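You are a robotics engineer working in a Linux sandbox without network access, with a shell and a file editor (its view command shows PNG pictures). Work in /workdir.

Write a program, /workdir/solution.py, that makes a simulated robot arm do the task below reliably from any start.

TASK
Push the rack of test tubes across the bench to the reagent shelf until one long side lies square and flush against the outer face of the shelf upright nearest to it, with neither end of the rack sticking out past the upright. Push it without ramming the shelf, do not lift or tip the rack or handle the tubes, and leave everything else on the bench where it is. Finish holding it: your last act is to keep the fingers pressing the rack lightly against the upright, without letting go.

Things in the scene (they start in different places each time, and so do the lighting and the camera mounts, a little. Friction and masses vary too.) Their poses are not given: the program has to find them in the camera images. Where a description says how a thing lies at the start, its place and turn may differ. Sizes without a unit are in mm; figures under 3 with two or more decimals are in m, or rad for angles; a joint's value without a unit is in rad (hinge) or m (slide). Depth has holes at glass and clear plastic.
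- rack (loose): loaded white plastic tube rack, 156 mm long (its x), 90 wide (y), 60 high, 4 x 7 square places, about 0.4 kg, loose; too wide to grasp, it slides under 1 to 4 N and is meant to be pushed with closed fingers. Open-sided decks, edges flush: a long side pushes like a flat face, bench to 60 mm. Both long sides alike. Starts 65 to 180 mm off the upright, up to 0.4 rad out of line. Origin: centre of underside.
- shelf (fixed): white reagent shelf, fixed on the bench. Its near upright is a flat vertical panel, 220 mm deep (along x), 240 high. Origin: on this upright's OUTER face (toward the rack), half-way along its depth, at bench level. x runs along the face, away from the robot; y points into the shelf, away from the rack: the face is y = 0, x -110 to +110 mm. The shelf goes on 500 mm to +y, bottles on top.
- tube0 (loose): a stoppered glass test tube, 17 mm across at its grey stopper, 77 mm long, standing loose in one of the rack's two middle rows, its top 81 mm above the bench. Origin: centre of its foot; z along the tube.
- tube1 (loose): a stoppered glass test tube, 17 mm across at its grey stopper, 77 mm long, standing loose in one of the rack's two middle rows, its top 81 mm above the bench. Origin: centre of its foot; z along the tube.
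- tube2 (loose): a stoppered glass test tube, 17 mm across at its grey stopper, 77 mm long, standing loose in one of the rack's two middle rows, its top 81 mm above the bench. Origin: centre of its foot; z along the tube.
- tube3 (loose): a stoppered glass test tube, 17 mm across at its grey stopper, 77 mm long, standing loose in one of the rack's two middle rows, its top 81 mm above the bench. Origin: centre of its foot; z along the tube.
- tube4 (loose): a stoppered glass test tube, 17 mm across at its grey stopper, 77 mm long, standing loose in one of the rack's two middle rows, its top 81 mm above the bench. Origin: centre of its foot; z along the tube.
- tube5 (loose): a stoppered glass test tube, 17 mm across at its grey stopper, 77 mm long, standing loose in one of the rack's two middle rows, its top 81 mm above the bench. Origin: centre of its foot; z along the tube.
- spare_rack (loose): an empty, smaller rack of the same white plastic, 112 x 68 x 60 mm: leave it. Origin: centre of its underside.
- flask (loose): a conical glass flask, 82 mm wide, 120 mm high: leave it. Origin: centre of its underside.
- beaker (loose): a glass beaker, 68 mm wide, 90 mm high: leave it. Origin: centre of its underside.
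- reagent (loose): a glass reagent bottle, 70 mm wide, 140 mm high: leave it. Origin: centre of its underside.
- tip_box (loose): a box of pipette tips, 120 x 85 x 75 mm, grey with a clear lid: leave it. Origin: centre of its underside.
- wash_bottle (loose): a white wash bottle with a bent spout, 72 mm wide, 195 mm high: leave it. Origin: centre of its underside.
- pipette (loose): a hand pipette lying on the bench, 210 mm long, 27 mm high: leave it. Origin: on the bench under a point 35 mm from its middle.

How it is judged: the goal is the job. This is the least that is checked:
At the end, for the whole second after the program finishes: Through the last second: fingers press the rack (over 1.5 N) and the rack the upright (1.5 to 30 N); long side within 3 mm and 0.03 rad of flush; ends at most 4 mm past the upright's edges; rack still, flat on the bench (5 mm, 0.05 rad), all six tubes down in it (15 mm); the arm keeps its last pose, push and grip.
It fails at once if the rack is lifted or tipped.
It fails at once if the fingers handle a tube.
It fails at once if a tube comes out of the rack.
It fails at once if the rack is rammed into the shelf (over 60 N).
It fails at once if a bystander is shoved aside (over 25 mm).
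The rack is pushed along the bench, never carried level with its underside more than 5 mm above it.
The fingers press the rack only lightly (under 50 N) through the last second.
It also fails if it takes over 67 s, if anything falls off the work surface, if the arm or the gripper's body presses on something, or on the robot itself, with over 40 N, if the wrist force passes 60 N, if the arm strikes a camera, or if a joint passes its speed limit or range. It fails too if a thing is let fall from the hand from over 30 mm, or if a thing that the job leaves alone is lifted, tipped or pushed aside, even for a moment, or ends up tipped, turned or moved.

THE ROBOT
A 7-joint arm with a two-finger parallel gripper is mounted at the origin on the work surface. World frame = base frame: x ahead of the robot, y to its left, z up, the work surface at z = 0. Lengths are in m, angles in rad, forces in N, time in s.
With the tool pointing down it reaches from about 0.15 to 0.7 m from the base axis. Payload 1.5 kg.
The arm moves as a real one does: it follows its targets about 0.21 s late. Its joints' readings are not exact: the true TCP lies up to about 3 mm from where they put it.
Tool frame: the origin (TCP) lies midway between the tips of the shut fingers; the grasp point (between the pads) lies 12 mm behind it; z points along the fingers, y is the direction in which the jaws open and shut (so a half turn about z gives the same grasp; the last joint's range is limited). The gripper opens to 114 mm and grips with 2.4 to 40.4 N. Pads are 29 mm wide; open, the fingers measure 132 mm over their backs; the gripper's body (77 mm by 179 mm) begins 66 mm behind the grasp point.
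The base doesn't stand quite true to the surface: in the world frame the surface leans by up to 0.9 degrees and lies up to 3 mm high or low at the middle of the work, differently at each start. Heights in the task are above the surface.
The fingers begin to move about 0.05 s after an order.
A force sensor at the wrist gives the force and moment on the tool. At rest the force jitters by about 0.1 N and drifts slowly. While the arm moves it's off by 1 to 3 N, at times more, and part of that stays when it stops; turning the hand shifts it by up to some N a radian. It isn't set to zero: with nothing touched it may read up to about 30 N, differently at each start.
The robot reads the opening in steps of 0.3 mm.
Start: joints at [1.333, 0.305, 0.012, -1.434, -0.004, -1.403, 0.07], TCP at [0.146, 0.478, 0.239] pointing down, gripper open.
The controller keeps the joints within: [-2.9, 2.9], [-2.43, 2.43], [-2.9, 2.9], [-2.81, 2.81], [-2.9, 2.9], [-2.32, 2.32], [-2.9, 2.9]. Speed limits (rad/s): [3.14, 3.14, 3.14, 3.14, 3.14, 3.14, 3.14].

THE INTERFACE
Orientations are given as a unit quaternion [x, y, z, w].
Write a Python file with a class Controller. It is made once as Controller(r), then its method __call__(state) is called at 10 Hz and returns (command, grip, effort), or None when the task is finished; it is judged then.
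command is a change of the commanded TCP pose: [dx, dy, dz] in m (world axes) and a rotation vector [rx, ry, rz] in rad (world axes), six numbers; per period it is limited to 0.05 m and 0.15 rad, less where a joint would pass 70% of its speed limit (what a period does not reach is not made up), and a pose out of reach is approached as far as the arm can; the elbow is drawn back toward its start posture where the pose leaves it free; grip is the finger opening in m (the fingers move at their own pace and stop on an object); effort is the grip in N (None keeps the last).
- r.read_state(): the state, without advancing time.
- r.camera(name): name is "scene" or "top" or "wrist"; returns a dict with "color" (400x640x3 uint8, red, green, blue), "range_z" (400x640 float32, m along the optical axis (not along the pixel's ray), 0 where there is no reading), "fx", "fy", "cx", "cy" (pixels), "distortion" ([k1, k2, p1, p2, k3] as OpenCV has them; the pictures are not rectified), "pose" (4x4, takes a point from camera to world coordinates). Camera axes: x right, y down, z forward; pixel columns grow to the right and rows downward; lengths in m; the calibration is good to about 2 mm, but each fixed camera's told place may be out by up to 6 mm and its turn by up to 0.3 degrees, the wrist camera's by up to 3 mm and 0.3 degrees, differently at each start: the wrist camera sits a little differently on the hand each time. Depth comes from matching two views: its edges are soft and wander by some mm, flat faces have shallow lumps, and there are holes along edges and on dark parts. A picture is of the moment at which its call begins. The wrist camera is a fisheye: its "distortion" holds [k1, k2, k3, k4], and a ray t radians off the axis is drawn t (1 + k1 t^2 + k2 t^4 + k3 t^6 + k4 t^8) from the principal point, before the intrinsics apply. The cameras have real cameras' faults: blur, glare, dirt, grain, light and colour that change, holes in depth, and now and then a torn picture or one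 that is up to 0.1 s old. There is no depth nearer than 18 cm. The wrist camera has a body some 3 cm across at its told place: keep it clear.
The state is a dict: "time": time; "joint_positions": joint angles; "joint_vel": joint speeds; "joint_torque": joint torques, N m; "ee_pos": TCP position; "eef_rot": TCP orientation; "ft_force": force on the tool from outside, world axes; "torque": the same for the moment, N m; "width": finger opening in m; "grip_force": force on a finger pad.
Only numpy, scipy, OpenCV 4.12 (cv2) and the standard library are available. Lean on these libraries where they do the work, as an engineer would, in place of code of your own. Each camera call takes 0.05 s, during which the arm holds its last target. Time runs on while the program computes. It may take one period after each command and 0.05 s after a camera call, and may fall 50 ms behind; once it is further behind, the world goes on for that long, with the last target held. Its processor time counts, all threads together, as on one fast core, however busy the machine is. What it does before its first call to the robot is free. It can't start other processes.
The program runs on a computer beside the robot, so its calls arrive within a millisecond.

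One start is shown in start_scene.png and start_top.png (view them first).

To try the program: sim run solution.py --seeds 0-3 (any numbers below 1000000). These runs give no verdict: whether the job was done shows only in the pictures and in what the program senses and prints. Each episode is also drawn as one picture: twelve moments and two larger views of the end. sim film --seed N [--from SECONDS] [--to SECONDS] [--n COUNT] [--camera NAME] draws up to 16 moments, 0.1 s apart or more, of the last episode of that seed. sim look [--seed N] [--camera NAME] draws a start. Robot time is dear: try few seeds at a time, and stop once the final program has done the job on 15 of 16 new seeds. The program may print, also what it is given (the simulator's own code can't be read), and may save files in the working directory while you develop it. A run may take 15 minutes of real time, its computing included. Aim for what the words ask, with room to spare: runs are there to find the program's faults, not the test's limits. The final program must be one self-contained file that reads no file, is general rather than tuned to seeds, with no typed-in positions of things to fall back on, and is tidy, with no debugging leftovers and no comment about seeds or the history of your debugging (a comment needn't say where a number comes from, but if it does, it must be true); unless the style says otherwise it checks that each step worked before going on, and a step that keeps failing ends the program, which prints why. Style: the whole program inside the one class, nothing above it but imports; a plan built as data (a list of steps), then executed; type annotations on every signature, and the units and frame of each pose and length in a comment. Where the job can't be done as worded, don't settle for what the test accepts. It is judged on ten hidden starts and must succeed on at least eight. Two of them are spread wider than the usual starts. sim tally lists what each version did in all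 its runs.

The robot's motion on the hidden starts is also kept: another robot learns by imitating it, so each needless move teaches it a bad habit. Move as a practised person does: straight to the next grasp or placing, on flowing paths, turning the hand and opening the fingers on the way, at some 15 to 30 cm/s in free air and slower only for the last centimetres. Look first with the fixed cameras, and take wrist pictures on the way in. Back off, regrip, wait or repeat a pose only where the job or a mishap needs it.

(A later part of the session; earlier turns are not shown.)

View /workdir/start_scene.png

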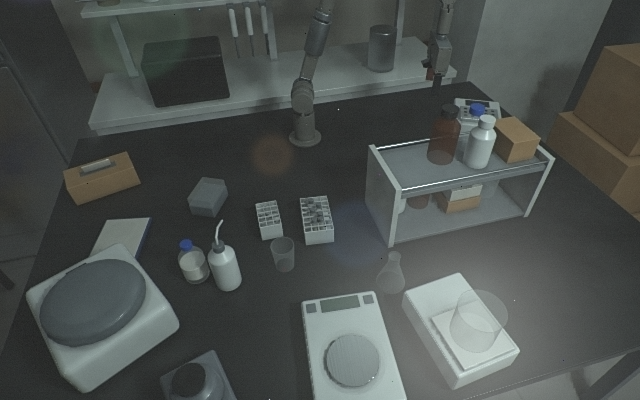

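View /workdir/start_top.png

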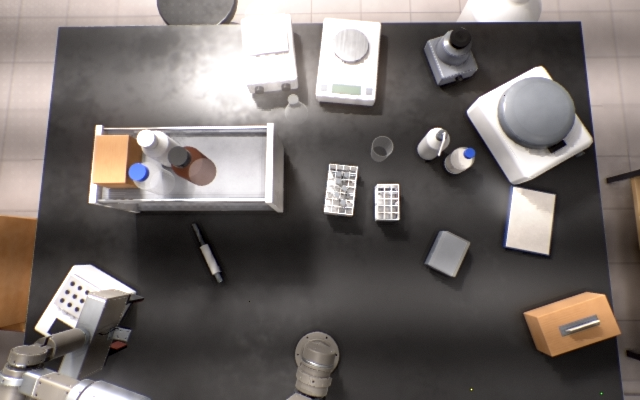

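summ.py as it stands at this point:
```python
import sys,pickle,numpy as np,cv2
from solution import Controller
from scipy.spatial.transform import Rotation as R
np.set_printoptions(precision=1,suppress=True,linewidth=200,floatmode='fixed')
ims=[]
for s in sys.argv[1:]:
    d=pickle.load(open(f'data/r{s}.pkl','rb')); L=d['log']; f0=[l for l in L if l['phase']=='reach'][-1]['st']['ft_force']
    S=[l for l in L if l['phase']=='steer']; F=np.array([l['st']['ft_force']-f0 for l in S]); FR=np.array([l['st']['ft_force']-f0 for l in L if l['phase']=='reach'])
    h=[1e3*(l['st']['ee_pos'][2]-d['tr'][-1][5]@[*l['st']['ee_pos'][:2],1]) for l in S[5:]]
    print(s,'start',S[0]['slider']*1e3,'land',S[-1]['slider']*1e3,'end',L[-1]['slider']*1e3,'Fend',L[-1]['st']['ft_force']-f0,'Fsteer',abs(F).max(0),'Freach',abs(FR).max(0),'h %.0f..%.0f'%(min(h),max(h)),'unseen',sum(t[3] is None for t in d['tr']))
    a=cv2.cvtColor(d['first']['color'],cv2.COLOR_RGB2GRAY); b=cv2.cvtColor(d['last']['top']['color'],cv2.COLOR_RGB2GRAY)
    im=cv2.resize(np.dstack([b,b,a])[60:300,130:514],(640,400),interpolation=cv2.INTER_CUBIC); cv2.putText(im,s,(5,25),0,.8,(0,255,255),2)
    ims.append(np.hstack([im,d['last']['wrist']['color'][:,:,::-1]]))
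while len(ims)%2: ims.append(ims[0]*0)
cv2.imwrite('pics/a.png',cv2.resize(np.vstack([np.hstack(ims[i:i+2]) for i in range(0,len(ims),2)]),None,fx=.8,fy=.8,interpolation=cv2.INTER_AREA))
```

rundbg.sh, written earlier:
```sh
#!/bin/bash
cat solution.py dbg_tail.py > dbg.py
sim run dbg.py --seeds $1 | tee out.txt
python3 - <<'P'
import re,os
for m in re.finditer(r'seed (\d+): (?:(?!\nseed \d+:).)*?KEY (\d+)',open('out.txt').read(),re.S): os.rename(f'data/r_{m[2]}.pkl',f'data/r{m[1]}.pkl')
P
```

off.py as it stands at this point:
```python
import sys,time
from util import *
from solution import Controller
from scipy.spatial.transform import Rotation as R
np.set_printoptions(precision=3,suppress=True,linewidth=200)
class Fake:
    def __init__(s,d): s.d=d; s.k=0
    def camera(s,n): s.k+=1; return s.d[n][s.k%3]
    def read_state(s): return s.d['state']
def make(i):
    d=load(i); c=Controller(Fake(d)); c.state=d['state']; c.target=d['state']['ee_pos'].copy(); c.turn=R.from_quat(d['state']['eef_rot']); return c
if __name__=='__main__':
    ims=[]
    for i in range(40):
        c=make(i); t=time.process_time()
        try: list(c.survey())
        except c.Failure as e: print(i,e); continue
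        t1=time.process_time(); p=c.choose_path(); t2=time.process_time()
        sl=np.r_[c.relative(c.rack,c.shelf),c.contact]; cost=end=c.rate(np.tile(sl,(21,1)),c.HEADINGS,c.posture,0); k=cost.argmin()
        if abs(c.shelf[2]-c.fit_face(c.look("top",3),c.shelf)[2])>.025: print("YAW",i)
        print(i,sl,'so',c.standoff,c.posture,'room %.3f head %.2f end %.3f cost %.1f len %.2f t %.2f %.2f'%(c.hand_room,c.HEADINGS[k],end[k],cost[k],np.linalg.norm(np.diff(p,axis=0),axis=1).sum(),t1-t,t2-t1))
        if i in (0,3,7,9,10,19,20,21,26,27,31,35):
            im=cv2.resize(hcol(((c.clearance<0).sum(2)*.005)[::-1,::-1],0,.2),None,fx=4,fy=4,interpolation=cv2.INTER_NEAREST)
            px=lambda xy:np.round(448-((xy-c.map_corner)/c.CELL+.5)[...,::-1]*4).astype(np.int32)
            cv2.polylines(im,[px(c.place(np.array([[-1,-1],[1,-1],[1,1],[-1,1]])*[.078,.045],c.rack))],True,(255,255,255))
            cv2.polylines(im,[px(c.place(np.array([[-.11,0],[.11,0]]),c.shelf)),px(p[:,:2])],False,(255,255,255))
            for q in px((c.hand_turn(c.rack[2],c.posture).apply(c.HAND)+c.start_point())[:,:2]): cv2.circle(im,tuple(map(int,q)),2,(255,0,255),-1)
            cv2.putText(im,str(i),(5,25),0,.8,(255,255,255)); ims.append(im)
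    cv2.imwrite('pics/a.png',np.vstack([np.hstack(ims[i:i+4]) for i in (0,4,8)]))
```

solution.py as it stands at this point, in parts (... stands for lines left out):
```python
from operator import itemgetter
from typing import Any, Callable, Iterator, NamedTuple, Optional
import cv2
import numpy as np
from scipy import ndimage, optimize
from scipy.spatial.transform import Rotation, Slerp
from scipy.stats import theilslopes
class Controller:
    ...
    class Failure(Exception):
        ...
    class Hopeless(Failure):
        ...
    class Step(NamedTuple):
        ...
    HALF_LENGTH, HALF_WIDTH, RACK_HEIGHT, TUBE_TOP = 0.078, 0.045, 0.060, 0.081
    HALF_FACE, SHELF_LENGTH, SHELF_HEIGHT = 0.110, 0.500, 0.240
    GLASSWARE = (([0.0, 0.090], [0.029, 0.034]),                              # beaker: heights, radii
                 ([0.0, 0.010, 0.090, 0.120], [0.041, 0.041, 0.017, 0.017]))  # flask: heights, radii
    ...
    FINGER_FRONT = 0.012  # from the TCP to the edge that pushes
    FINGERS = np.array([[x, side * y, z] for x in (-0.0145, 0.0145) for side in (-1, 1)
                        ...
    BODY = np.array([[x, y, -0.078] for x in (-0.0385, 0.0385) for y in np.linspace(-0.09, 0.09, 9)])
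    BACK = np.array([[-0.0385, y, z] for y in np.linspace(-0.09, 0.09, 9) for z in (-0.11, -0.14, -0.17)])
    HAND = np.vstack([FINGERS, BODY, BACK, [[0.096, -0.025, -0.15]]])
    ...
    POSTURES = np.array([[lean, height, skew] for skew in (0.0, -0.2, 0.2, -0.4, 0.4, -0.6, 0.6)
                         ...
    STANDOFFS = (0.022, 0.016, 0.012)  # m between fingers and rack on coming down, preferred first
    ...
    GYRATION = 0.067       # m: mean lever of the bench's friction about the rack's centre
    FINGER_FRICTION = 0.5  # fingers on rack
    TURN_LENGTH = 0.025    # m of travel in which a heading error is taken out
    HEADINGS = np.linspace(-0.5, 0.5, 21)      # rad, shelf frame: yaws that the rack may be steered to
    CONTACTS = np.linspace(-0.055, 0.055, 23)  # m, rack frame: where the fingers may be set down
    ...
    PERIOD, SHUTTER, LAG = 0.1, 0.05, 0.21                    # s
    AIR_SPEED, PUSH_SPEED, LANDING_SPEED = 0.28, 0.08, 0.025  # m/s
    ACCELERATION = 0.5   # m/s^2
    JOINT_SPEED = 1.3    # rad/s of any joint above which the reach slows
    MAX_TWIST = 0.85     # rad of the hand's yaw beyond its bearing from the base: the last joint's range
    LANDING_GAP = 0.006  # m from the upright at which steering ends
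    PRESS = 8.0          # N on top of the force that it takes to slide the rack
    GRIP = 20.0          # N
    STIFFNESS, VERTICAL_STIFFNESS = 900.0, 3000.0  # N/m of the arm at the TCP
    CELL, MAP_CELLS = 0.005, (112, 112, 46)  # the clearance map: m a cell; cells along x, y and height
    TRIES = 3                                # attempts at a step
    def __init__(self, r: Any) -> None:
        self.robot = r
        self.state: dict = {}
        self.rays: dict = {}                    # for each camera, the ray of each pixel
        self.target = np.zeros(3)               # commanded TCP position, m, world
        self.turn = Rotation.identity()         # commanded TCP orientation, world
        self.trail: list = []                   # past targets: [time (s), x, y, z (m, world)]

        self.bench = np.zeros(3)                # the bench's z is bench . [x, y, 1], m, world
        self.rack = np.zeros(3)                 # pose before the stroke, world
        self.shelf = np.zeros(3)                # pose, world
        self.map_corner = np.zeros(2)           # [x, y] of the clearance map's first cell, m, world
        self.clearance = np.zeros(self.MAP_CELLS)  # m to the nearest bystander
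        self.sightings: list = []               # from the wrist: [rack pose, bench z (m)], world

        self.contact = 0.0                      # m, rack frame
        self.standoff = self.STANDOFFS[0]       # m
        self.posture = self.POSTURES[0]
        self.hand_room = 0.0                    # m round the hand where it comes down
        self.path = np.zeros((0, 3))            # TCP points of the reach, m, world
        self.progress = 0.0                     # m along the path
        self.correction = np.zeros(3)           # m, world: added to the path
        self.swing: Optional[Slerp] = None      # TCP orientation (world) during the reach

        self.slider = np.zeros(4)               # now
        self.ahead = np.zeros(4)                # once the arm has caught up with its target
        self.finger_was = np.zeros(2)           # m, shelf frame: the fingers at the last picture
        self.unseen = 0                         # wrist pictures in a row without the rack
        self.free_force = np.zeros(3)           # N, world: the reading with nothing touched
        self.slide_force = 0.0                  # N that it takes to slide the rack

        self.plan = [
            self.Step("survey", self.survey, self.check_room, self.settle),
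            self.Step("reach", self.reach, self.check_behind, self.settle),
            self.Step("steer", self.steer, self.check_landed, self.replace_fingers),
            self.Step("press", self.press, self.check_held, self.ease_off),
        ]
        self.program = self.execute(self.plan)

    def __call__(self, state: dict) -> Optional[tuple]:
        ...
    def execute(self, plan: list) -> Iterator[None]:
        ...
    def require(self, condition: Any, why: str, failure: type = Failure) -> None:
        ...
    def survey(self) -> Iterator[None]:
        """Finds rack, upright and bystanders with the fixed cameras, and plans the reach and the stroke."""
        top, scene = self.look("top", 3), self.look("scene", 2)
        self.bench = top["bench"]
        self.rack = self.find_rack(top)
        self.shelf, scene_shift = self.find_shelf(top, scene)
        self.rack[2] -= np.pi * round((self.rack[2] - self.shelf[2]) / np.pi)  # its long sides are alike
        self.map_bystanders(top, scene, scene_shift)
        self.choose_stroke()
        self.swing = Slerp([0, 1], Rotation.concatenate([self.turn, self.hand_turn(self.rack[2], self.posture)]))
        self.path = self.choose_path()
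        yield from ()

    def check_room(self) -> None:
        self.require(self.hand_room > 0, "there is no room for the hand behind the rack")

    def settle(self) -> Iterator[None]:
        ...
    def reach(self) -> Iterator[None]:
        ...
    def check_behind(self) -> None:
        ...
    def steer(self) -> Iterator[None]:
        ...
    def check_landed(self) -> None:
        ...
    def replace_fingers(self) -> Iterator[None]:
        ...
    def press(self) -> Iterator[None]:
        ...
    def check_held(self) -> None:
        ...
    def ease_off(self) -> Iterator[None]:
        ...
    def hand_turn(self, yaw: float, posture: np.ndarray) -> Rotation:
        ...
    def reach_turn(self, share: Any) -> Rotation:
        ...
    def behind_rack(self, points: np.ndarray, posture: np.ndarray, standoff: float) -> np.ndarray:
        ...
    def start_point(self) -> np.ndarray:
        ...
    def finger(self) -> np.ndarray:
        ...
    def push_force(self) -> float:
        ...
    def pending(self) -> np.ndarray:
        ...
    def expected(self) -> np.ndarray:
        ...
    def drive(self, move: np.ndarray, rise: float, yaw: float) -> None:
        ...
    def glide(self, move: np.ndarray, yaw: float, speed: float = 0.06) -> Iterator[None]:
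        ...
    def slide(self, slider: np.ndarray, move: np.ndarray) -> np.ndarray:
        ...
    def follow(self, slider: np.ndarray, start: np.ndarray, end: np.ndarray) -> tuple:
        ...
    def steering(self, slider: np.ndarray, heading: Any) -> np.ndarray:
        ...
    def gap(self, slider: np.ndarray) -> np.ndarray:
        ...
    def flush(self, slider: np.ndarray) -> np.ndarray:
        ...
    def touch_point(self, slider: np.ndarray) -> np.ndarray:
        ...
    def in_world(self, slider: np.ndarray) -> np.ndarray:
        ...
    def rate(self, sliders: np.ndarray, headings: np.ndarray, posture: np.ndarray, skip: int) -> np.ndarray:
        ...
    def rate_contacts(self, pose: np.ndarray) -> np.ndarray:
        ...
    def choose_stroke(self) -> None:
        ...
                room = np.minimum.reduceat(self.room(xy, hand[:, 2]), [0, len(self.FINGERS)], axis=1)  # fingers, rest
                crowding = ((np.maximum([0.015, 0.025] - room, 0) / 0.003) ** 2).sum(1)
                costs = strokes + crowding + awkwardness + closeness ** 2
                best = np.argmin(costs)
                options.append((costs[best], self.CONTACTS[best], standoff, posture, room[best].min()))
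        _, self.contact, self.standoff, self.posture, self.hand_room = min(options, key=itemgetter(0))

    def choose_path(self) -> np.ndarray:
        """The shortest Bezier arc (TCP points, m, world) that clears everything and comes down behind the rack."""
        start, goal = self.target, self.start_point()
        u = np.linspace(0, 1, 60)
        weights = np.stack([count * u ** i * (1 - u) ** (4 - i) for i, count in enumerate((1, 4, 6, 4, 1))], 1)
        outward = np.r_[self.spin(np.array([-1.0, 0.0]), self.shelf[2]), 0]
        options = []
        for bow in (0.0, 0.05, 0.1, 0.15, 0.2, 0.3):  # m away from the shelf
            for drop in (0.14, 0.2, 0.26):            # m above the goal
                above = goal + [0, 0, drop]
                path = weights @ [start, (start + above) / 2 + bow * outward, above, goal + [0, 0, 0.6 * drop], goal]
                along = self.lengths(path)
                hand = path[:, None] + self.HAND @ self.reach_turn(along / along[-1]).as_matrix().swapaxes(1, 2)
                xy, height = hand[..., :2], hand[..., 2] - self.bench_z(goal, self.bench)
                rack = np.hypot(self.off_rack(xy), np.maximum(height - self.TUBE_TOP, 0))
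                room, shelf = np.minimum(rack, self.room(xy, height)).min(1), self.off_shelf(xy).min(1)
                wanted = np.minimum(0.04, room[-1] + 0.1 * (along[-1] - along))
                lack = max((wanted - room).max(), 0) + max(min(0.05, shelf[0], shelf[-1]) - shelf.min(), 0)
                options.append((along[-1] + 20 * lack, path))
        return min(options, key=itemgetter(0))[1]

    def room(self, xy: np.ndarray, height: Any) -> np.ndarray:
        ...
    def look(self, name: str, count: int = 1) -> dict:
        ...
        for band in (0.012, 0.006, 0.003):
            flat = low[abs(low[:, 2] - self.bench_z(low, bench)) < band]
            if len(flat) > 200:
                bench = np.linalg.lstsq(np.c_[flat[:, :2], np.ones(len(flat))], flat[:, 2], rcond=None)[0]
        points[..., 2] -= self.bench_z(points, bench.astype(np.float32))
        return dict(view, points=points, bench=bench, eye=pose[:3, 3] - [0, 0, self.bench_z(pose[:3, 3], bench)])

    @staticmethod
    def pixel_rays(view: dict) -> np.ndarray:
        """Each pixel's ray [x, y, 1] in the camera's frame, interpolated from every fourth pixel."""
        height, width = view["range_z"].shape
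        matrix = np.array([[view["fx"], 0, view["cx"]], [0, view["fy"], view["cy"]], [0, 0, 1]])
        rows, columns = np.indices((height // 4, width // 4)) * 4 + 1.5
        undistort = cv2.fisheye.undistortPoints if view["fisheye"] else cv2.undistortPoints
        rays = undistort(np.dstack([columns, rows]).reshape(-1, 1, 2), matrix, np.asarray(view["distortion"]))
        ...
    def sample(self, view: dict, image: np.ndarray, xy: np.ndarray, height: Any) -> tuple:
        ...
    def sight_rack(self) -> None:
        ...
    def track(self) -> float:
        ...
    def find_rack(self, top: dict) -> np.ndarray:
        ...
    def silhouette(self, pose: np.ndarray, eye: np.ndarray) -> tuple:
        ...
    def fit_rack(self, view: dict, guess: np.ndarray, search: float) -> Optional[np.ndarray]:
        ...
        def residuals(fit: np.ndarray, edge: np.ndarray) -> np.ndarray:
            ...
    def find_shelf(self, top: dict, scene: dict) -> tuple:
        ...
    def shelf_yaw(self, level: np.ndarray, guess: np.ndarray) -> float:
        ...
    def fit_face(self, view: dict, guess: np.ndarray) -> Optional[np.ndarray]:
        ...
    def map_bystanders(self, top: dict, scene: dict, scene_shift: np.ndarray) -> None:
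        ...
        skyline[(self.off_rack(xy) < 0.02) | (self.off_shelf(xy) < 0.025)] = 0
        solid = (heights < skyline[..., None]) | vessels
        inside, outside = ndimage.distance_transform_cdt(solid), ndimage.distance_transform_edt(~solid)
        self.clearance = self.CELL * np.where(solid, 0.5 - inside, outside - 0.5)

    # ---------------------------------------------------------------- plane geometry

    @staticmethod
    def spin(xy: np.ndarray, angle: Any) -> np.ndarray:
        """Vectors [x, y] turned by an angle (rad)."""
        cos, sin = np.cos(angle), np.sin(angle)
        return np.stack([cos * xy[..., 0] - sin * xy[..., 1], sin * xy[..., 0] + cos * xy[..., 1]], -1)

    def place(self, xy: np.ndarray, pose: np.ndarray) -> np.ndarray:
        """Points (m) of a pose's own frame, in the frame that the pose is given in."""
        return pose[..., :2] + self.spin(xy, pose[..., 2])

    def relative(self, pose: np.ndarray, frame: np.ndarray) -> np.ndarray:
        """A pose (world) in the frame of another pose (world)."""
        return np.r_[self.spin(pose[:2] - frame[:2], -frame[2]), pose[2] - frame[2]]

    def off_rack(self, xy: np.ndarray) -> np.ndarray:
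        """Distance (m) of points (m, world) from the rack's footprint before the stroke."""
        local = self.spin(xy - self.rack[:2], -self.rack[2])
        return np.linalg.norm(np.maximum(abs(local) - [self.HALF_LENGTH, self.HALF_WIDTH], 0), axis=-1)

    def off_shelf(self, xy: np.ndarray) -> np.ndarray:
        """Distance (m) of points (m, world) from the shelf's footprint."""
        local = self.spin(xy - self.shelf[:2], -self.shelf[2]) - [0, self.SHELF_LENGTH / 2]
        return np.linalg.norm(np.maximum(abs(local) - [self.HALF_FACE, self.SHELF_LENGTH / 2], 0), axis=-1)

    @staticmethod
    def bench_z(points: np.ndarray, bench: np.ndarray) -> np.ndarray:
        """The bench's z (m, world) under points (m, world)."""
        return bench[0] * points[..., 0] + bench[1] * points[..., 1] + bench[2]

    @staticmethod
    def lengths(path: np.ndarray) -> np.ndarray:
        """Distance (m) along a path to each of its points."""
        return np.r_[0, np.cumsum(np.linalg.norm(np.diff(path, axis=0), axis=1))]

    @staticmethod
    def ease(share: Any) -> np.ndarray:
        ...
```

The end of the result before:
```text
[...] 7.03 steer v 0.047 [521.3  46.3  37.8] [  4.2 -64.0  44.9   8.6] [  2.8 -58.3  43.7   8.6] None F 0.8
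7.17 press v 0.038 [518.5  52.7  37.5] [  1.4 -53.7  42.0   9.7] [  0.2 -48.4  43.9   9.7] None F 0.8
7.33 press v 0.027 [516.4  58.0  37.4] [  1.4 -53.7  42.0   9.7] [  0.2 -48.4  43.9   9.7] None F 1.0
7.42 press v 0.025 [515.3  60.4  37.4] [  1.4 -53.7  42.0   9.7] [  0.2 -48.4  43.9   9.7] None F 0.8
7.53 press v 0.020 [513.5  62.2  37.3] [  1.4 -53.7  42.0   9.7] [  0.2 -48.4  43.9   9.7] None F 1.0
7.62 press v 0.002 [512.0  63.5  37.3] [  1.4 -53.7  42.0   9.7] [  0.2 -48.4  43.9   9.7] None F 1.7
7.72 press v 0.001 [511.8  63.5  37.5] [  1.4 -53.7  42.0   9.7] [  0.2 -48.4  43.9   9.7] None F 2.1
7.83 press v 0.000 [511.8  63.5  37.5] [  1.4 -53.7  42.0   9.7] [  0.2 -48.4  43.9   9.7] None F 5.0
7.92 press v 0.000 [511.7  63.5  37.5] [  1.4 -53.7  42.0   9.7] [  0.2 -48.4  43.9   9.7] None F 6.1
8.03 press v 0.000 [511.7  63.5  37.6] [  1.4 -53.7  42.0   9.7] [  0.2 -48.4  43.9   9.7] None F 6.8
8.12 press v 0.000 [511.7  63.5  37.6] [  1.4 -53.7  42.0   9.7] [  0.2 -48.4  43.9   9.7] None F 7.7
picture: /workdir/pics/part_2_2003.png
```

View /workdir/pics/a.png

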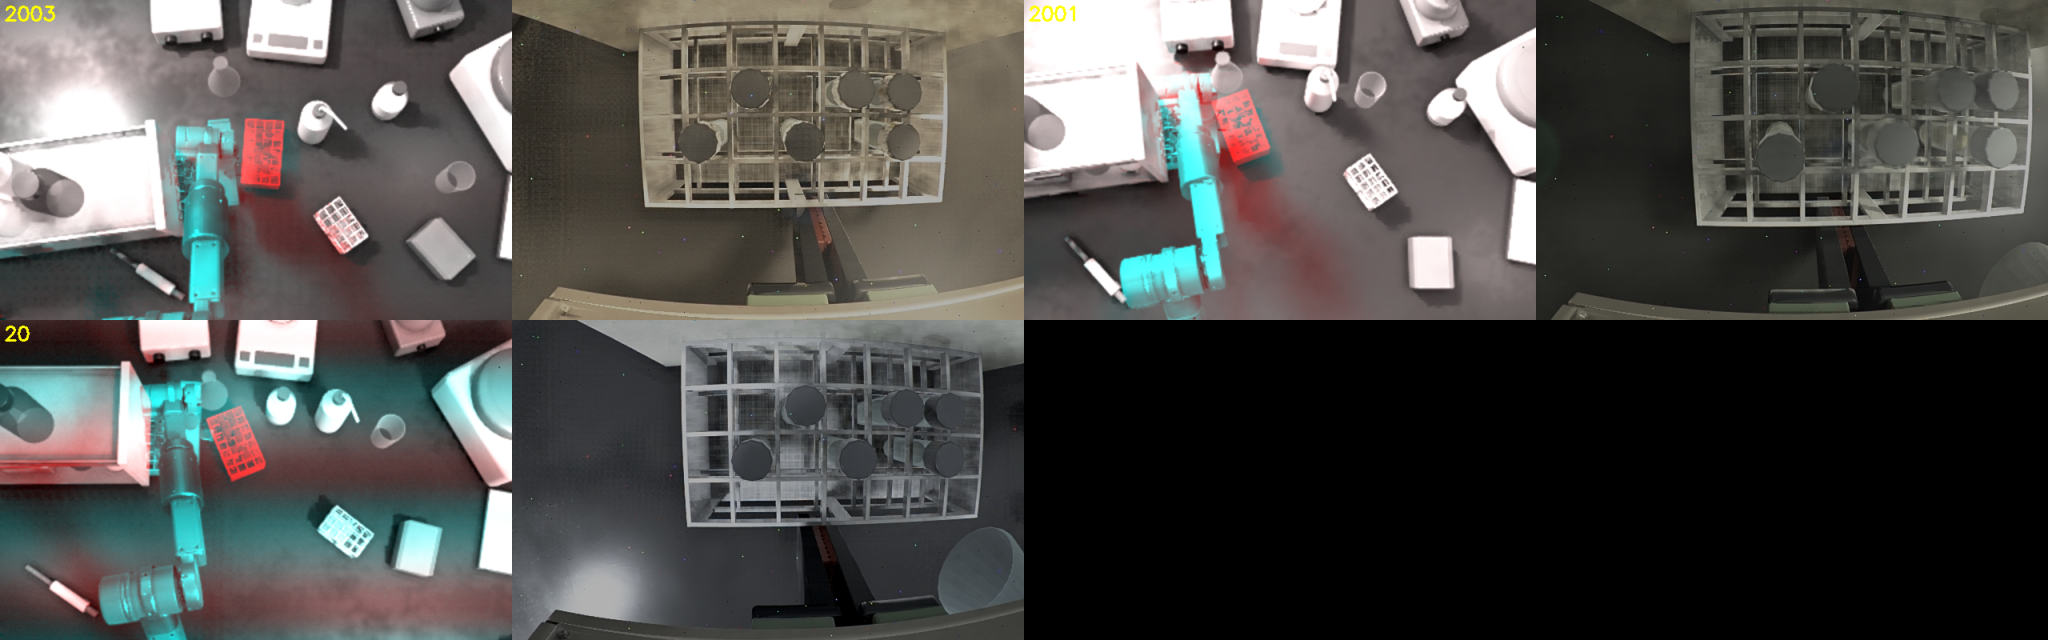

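```bash
cd /workdir; python3 - <<'E'
from off import *
d=pickle.load(open('data/r2003.pkl','rb')); L=d['log']; c=make(2003); list(c.survey()); print(c.shelf)
for l in L[:30]:
    st=l['st']; H=R.from_quat(st['eef_rot']).apply(c.HAND)+st['ee_pos']
    print('%.2f'%st['time'],st['ee_pos'],l['target'],(st['ft_force']-L[0]['st']['ft_force']).round(1),st['joint_positions'].round(2),st['joint_vel'].round(1),'%.3f'%c.off_shelf(H[:,:2]).min())
E
sim film --seed 2003 --from 0.4 --to 2.6 --n 12 --camera top
```

View /workdir/pics/part_3_2003.png

```text
[0.483 0.165 0.154]
0.00 [0.143 0.478 0.236] [0.146 0.474 0.236] [0. 0. 0.] [ 1.33  0.3   0.01 -1.44  0.   -1.4   0.07] [-0. -0. -0. -0. -0.  0. -0.] 0.080
0.47 [0.144 0.478 0.237] [0.151 0.465 0.235] [ 0.3  0.  -0.2] [ 1.33  0.3   0.01 -1.44  0.   -1.4   0.07] [-0. -0. -0. -0. -0.  0.  0.] 0.079
0.57 [0.144 0.477 0.237] [0.158 0.452 0.234] [-0.1  0.6  0.4] [ 1.33  0.3   0.01 -1.44  0.   -1.4   0.07] [ 0.  -0.1 -0.  -0.1 -0.   0.  -0.1] 0.079
0.68 [0.146 0.473 0.238] [0.168 0.435 0.233] [-0.4  0.1  0.4] [ 1.33  0.29  0.01 -1.45  0.   -1.4   0.06] [-0.1 -0.1 -0.  -0.2  0.1  0.  -0.2] 0.078
0.78 [0.152 0.464 0.237] [0.181 0.414 0.231] [ 0.3  0.1 -0.5] [ 1.32  0.28  0.   -1.47  0.   -1.39  0.04] [-0.1 -0.2 -0.1 -0.2 -0.   0.1 -0.2] 0.073
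0.88 [0.161 0.451 0.236] [0.196 0.39  0.228] [0.2 0.5 0.1] [ 1.3   0.26 -0.01 -1.5   0.   -1.38  0.01] [-0.2 -0.2 -0.1 -0.3  0.   0.1 -0.4] 0.066
0.97 [0.172 0.434 0.235] [0.211 0.367 0.226] [-0.6  0.2  0.5] [ 1.28  0.24 -0.02 -1.53  0.   -1.37 -0.04] [-0.2 -0.2 -0.1 -0.4  0.   0.1 -0.5] 0.058
1.07 [0.185 0.413 0.233] [0.226 0.343 0.224] [-0.9 -0.8  0.2] [ 1.26  0.21 -0.04 -1.57  0.   -1.36 -0.09] [-0.3 -0.3 -0.2 -0.4 -0.   0.1 -0.6] 0.049
1.18 [0.199 0.391 0.231] [0.242 0.32  0.221] [-1.1 -0.7  0.2] [ 1.23  0.19 -0.06 -1.61  0.   -1.35 -0.16] [-0.3 -0.2 -0.2 -0.4  0.   0.1 -0.8] 0.038
1.27 [0.214 0.369 0.229] [0.258 0.297 0.219] [-0.1 -0.3 -0.9] [ 1.2   0.17 -0.08 -1.64  0.   -1.35 -0.24] [-0.3 -0.2 -0.2 -0.3 -0.   0.1 -0.9] 0.027
1.38 [0.229 0.345 0.227] [0.274 0.274 0.216] [-0.9 -1.2 -0.5] [ 1.16  0.15 -0.1  -1.67 -0.   -1.34 -0.33] [-0.4 -0.2 -0.2 -0.3 -0.1  0.1 -0.9] 0.016
1.48 [0.245 0.322 0.224] [0.29  0.251 0.214] [ 0.3 -1.6  0.4] [ 1.13  0.13 -0.12 -1.7  -0.01 -1.33 -0.43] [-0.4 -0.1 -0.2 -0.2 -0.1  0.1 -1. ] 0.004
1.57 [0.261 0.299 0.222] [0.306 0.229 0.211] [ 0.8 -0.3 -1.1] [ 1.09  0.12 -0.14 -1.72 -0.02 -1.33 -0.53] [-0.4 -0.1 -0.2 -0.2 -0.1  0.1 -1.1] 0.000
1.68 [0.277 0.276 0.219] [0.322 0.206 0.208] [-0.7 -1.1 -2. ] [ 1.05  0.11 -0.16 -1.74 -0.02 -1.32 -0.64] [-0.4 -0.1 -0.2 -0.2 -0.1  0.1 -1.1] 0.000
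1.77 [0.293 0.253 0.217] [0.339 0.184 0.206] [-0.8 -0.4 -0.7] [ 1.    0.11 -0.18 -1.75 -0.03 -1.31 -0.75] [-0.4 -0.  -0.2 -0.1 -0.1  0.1 -1.1] 0.000
1.88 [0.309 0.231 0.214] [0.356 0.162 0.202] [ 0.3 -1.6 -0.4] [ 0.96  0.11 -0.2  -1.76 -0.04 -1.3  -0.87] [-0.4 -0.  -0.2 -0.1 -0.1  0.1 -1.2] 0.000
1.98 [0.326 0.208 0.212] [0.373 0.14  0.199] [-1.1 -1.4  0.4] [ 0.92  0.11 -0.22 -1.77 -0.05 -1.29 -0.98] [-0.5  0.  -0.2 -0.  -0.1  0.1 -1.2] 0.000
2.08 [0.342 0.186 0.21 ] [0.39  0.118 0.196] [-0.5 -1.5 -0.9] [ 0.87  0.11 -0.24 -1.77 -0.06 -1.27 -1.1 ] [-0.5  0.1 -0.2 -0.  -0.1  0.2 -1.1] 0.000
2.17 [0.359 0.164 0.207] [0.407 0.096 0.192] [ 0.3 -2.1 -0.2] [ 0.82  0.13 -0.25 -1.77 -0.07 -1.26 -1.21] [-0.5  0.1 -0.2 -0.  -0.1  0.2 -1.1] 0.000
2.27 [0.37  0.14  0.202] [0.417 0.084 0.19 ] [-1.9 -5.4  0.7] [ 0.77  0.14 -0.27 -1.77 -0.07 -1.25 -1.32] [-0.5  0.2 -0.1  0.1  0.4 -0.1 -2.2] 0.000
2.38 [0.378 0.125 0.196] [0.43  0.067 0.186] [-12.1  -0.1  -4.4] [ 0.72  0.16 -0.27 -1.77 -0.06 -1.24 -1.43] [-0.5  0.2 -0.1 -0.  -0.8  1.1  0.2] 0.000
2.48 [0.402 0.097 0.196] [0.446 0.047 0.182] [-1.9 -3.1 -1.2] [ 0.67  0.17 -0.29 -1.76 -0.08 -1.21 -1.52] [-0.5  0.2 -0.1  0.1 -0.1 -0.2 -1. ] 0.000
2.58 [0.416 0.083 0.192] [0.464 0.026 0.177] [-0.2  0.6 -1.5] [ 0.62  0.19 -0.29 -1.75 -0.08 -1.19 -1.6 ] [-0.4  0.2  0.   0.1  0.1  0.2 -0.7] 0.003
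2.67 [0.43  0.068 0.189] [0.481 0.005 0.171] [-0.4 -0.3 -0.4] [ 0.57  0.21 -0.29 -1.73 -0.08 -1.18 -1.69] [-0.6  0.2 -0.   0.2  0.   0.1 -0.9] 0.016
2.77 [0.445 0.047 0.185] [ 0.499 -0.016  0.165] [ 0.2 -1.3 -0. ] [ 0.52  0.24 -0.29 -1.71 -0.07 -1.16 -1.77] [-0.6  0.3 -0.   0.2  0.1  0.2 -0.9] 0.010
2.88 [0.462 0.027 0.18 ] [ 0.528 -0.053  0.151] [-0.7 -1.6 -0.7] [ 0.46  0.27 -0.29 -1.69 -0.06 -1.14 -1.86] [-0.6  0.3  0.   0.3  0.1  0.2 -0.8] 0.032
3.02 [ 0.485 -0.005  0.172] [ 0.555 -0.084  0.133] [ 0.6 -3.4  0.1] [ 0.37  0.32 -0.28 -1.65 -0.06 -1.12 -1.96] [-0.5  0.3  0.   0.3  0.1 -0.  -0.6] 0.068
3.17 [ 0.512 -0.033  0.161] [ 0.574 -0.105  0.112] [ 0.4 -2.5  0.7] [ 0.29  0.38 -0.27 -1.6  -0.04 -1.1  -2.06] [-0.6  0.4  0.1  0.4  0.1 -0.  -0.6] 0.101
3.33 [ 0.539 -0.068  0.147] [ 0.584 -0.115  0.091] [ 1.9 -1.4  0.3] [ 0.2   0.45 -0.26 -1.54 -0.02 -1.08 -2.13] [-0.6  0.4  0.1  0.4  0.1  0.1 -0.4] 0.139
3.48 [ 0.561 -0.094  0.128] [ 0.587 -0.118  0.078] [ 0.2 -2.4  0.4] [ 0.13  0.51 -0.24 -1.5  -0.01 -1.05 -2.18] [-0.4  0.4  0.1  0.2  0.   0.1 -0.2] 0.168
picture: /workdir/pics/part_3_2003.png
```

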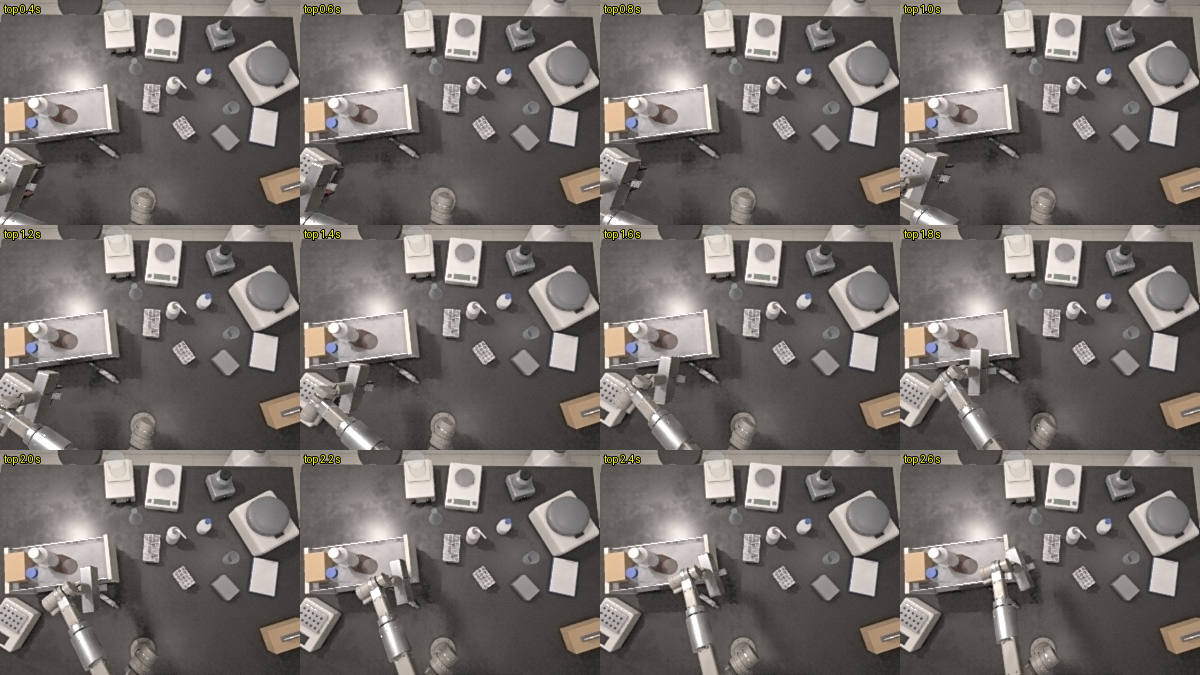

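```bash
cd /workdir; python3 - <<'E'
s=open('solution.py').read()
def rep(a,b,n=1):
    global s
    assert s.count(a)==n,(s.count(a),a)
    s=s.replace(a,b)
i=s.index("    def choose_path"); j=s.index("    def room(")
s=s[:i]+'''    def choose_path(self) -> None:
        """Chooses the shortest Bezier arc that clears everything and comes down behind the rack."""
        start, goal = self.target, self.start_point()
        u = np.linspace(0, 1, 60)
        weights = np.stack([count * u ** i * (1 - u) ** (4 - i) for i, count in enumerate((1, 4, 6, 4, 1))], 1)
        outward = np.r_[self.spin(np.array([-1.0, 0.0]), self.shelf[2]), 0]
        options = []
        for bow in np.linspace(0, 0.4, 11):  # m away from the shelf
            for drop in (0.14, 0.2, 0.26):   # m above the goal
                above = goal + [0, 0, drop]
                bowed = [(start + above) / 2 + bow * outward, above + 0.6 * bow * outward]
                path = weights @ [start, *bowed, goal + [0, 0, 0.8 * drop], goal]
                along = self.lengths(path)
                hand = path[:, None] + self.HAND @ self.reach_turn(along / along[-1]).as_matrix().swapaxes(1, 2)
                xy, height = hand[..., :2], hand[..., 2] - self.bench_z(goal, self.bench)
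                rack = np.hypot(np.maximum(self.off_rack(xy), 0), np.maximum(height - self.TUBE_TOP, 0))
                room, shelf = np.minimum(rack, self.room(xy, height)).min(1), self.off_shelf(xy).min(1)
                lack = max((np.minimum(0.04, room[-1] + 0.1 * (along[-1] - along)) - room).max(), 0)
                lack += max((np.minimum(0.045, min(shelf[0], shelf[-1])) - shelf).max(), 0)
                options.append((along[-1] + 20 * lack, path, min(room.min(), shelf.min())))
        _, self.path, self.path_room = min(options, key=itemgetter(0))

'''+s[j:]
rep("        self.path = self.choose_path()\n","        self.choose_path()\n")
rep('''        self.require(self.hand_room > 0, "there is no room for the hand behind the rack")
''','''        self.require(self.hand_room > 0, "there is no room for the hand behind the rack")
        self.require(self.path_room > 0, "there is no clear way to the rack")
''')
rep("        self.progress = 0.0 ","        self.path_room = 0.0                    # m round the hand at the path's tightest place\n        self.progress = 0.0 ")
i=s.index("    def off_rack"); j=s.index("    @staticmethod\n    def bench_z")
s=s[:i]+'''    def off_rack(self, xy: np.ndarray) -> np.ndarray:
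        """Distance (m, negative inside) of points (m, world) from the rack's footprint before the stroke."""
        return self.off_box(self.spin(xy - self.rack[:2], -self.rack[2]), [self.HALF_LENGTH, self.HALF_WIDTH])

    def off_shelf(self, xy: np.ndarray) -> np.ndarray:
        """Distance (m, negative inside) of points (m, world) from the shelf's footprint."""
        half = self.SHELF_LENGTH / 2
        return self.off_box(self.spin(xy - self.shelf[:2], -self.shelf[2]) - [0, half], [self.HALF_FACE, half])

    @staticmethod
    def off_box(xy: np.ndarray, half: list) -> np.ndarray:
        """Distance (m, negative inside) of points (m) from a rectangle about their origin with these half sides (m)."""
        beyond = abs(xy) - half
        return np.linalg.norm(np.maximum(beyond, 0), axis=-1) + np.minimum(beyond.max(-1), 0)

'''+s[j:]
open('solution.py','w').write(s)
E
awk 'length>120' solution.py; cat > paths.py <<'E'
from off import *
im=np.zeros((900,1800,3),np.uint8); rows=[]
for i in list(range(40))+[2003,2001,1009]:
    c=make(i); list(c.survey())
    for k in (0,1):
        if k:  # everything 60 mm nearer the robot and the shelf turned toward the start
            for a in (c.rack,c.shelf,c.map_corner): a[0]-=.06
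            c.shelf[2]+=.05; c.choose_path()
        p=c.path; al=c.lengths(p); T=c.reach_turn(al/al[-1]); H=p[:,None]+c.HAND@T.as_matrix().swapaxes(1,2); sh=c.off_shelf(H[...,:2]).min(1)
        rows.append((i,k,sh.min(),sh[0],c.path_room,c.hand_room,al[-1]/np.linalg.norm(p[-1]-p[0]),np.hypot(*p[:,:2].T).min()))
        cv2.polylines(im,[np.c_[600-p[:,1]*1000+900*k,800-p[:,0]*1000].astype(np.int32)],False,(0,255,0))
        cv2.polylines(im,[np.c_[al*1000+900*k,890-p[:,2]*500].astype(np.int32)],False,(0,128,255))
r=np.array(rows); print('seed k shelf shelf0 path hand detour rmin')
for k in (0,1):
    q=r[r[:,1]==k]; print(q[np.argsort(q[:,2])[:4]]); print(q[np.argsort(q[:,4])[:3]]); print('detour',np.percentile(q[:,6],[50,100]),'rmin',q[:,7].min())
cv2.imwrite('pics/a.png',im)
E
sed -i 's/p=c.choose_path();/p=c.path;/' off.py; OMP_NUM_THREADS=1 python3 paths.py
```

View /workdir/pics/a.png

```text
seed k shelf shelf0 path hand detour rmin
[[  22.       0.       0.046    0.22     0.018    0.083    1.192    0.382]
 [  10.       0.       0.046    0.288    0.018    0.055    1.126    0.429]
 [  35.       0.       0.046    0.096    0.018    0.03     1.205    0.285]
 [2003.       0.       0.047    0.08     0.008    0.011    1.169    0.24 ]]
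[[  20.       0.       0.059    0.293    0.007    0.019    1.119    0.384]
 [2003.       0.       0.047    0.08     0.008    0.011    1.169    0.24 ]
 [1009.       0.       0.055    0.266    0.012    0.021    1.109    0.293]]
detour [1.147 1.236] rmin 0.24028718709772218
[[   8.       1.       0.002    0.002    0.002    0.027    1.198    0.248]
 [2003.       1.       0.003    0.003    0.003    0.011    1.168    0.23 ]
 [  26.       1.       0.011    0.011    0.011    0.026    1.178    0.209]
 [  35.       1.       0.022    0.022    0.018    0.03     1.222    0.252]]
[[   8.       1.       0.002    0.002    0.002    0.027    1.198    0.248]
 [2003.       1.       0.003    0.003    0.003    0.011    1.168    0.23 ]
 [  20.       1.       0.061    0.219    0.007    0.019    1.136    0.342]]
detour [1.162 1.298] rmin 0.20936704685115462
```

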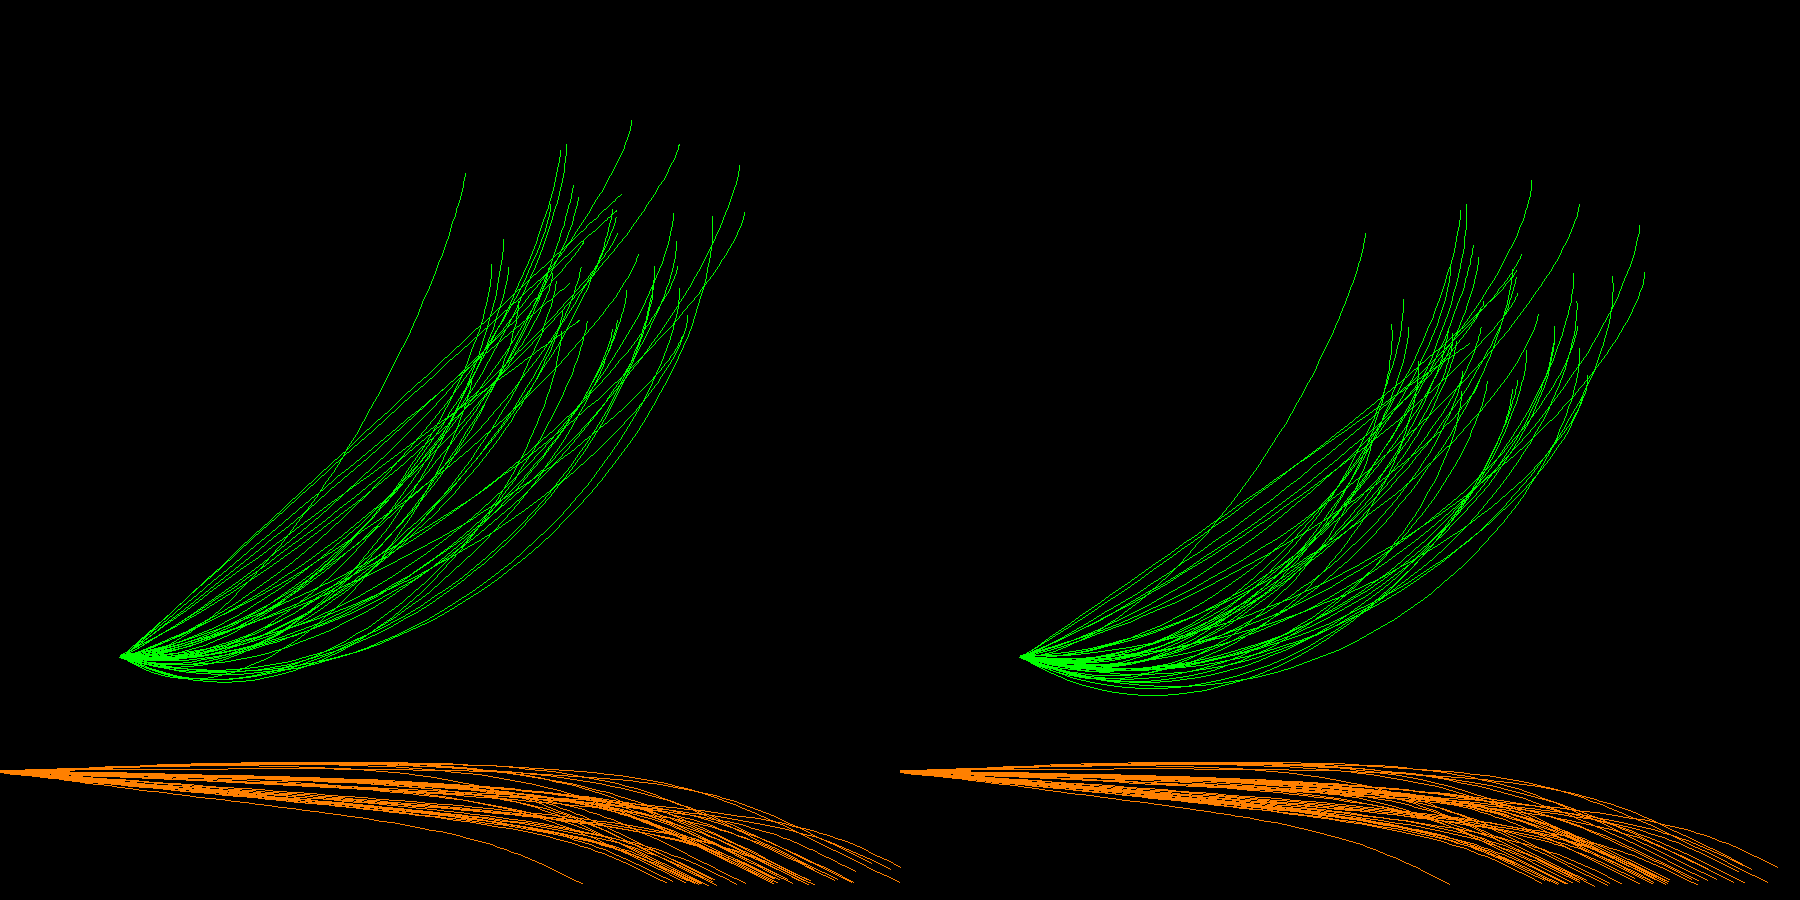

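```bash
cd /workdir; python3 - <<'E'
s=open('solution.py').read()
def rep(a,b,n=1):
    global s
    assert s.count(a)==n,(s.count(a),a)
    s=s.replace(a,b)
rep('''                room, shelf = np.minimum(rack, self.room(xy, height)).min(1), self.off_shelf(xy).min(1)
''','''                room, shelf = np.minimum(rack, self.room(xy, height)).min(1), self.off_shelf(xy).min(1)
                # The margins wanted taper to what there is at the path's two ends.
''')
rep("np.minimum(0.045, min(shelf[0], shelf[-1])) - shelf","np.minimum(min(0.045, shelf[-1]), shelf[0] + 0.15 * along) - shelf")
rep("min(room.min(), shelf.min())","min(room.min(), shelf[along > 0.15].min())")
open('solution.py','w').write(s)
E
OMP_NUM_THREADS=1 python3 paths.py | tail -8; ./rundbg.sh 2003,35 | grep -v drawn; python3 summ.py 2003 35
```

View /workdir/pics/a.png

```text
[[   8.       1.       0.002    0.002    0.019    0.027    1.254    0.207]
 [2003.       1.       0.003    0.003    0.008    0.011    1.225    0.187]
 [  26.       1.       0.011    0.011    0.019    0.026    1.209    0.189]
 [  35.       1.       0.022    0.022    0.018    0.03     1.241    0.23 ]]
[[  20.       1.       0.061    0.219    0.007    0.019    1.136    0.342]
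 [2003.       1.       0.003    0.003    0.008    0.011    1.225    0.187]
 [1009.       1.       0.046    0.188    0.012    0.021    1.128    0.261]]
detour [1.162 1.298] rmin 0.18717743469255257
seed 2003: ran (9.7 s, 0.2 s of it while the program computed)
  peaks (forces smoothed over 0.04 s; joint_speed as a share of its limit): {'wrist_N': 9.55, 'joint_speed': 0.47}
  printed:
    Holding the rack with 9.0 N, +0 mm off centre, -0.001 rad off square, gap -1.9 mm.
    KEY 2534315495 [('survey', 0.0), ('reach', 0.45), ('steer', 4.25), ('press', 7.45)] contact 0.015000000000000006 0.012 [0.14 0.04 0.  ] room 0.011
seed 35: ran (9.74 s, 0.14 s of it while the program computed)
  peaks (forces smoothed over 0.04 s; joint_speed as a share of its limit): {'wrist_N': 10.21, 'joint_speed': 0.48}
  printed:
    Holding the rack with 9.8 N, -0 mm off centre, +0.009 rad off square, gap -1.0 mm.
    KEY 248974953 [('survey', 0.0), ('reach', 0.39), ('steer', 3.99), ('press', 7.19)] contact -0.019999999999999997 0.022 [0.14  0.016 0.   ] room 0.030
2 run
2003 start [  54.9 -212.3 -210.7    6.7] land [  4.7 -64.2  -1.2  10.2] end [  0.2 -43.2  -1.0  10.2] Fend [ 1.5 -8.9  0.5] Fsteer [1.4 3.2 2.6] Freach [1.3 2.4 1.8] h 39..44 unseen 0
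35 start [ -47.9 -225.1  337.6  -17.3] land [ -7.6 -68.2  41.7 -20.7] end [ -0.4 -44.7   9.4 -20.2] Fend [ 1.9 -9.7 -0.7] Fsteer [1.4 1.5 1.3] Freach [2.6 2.1 2.7] h 15..18 unseen 0
```

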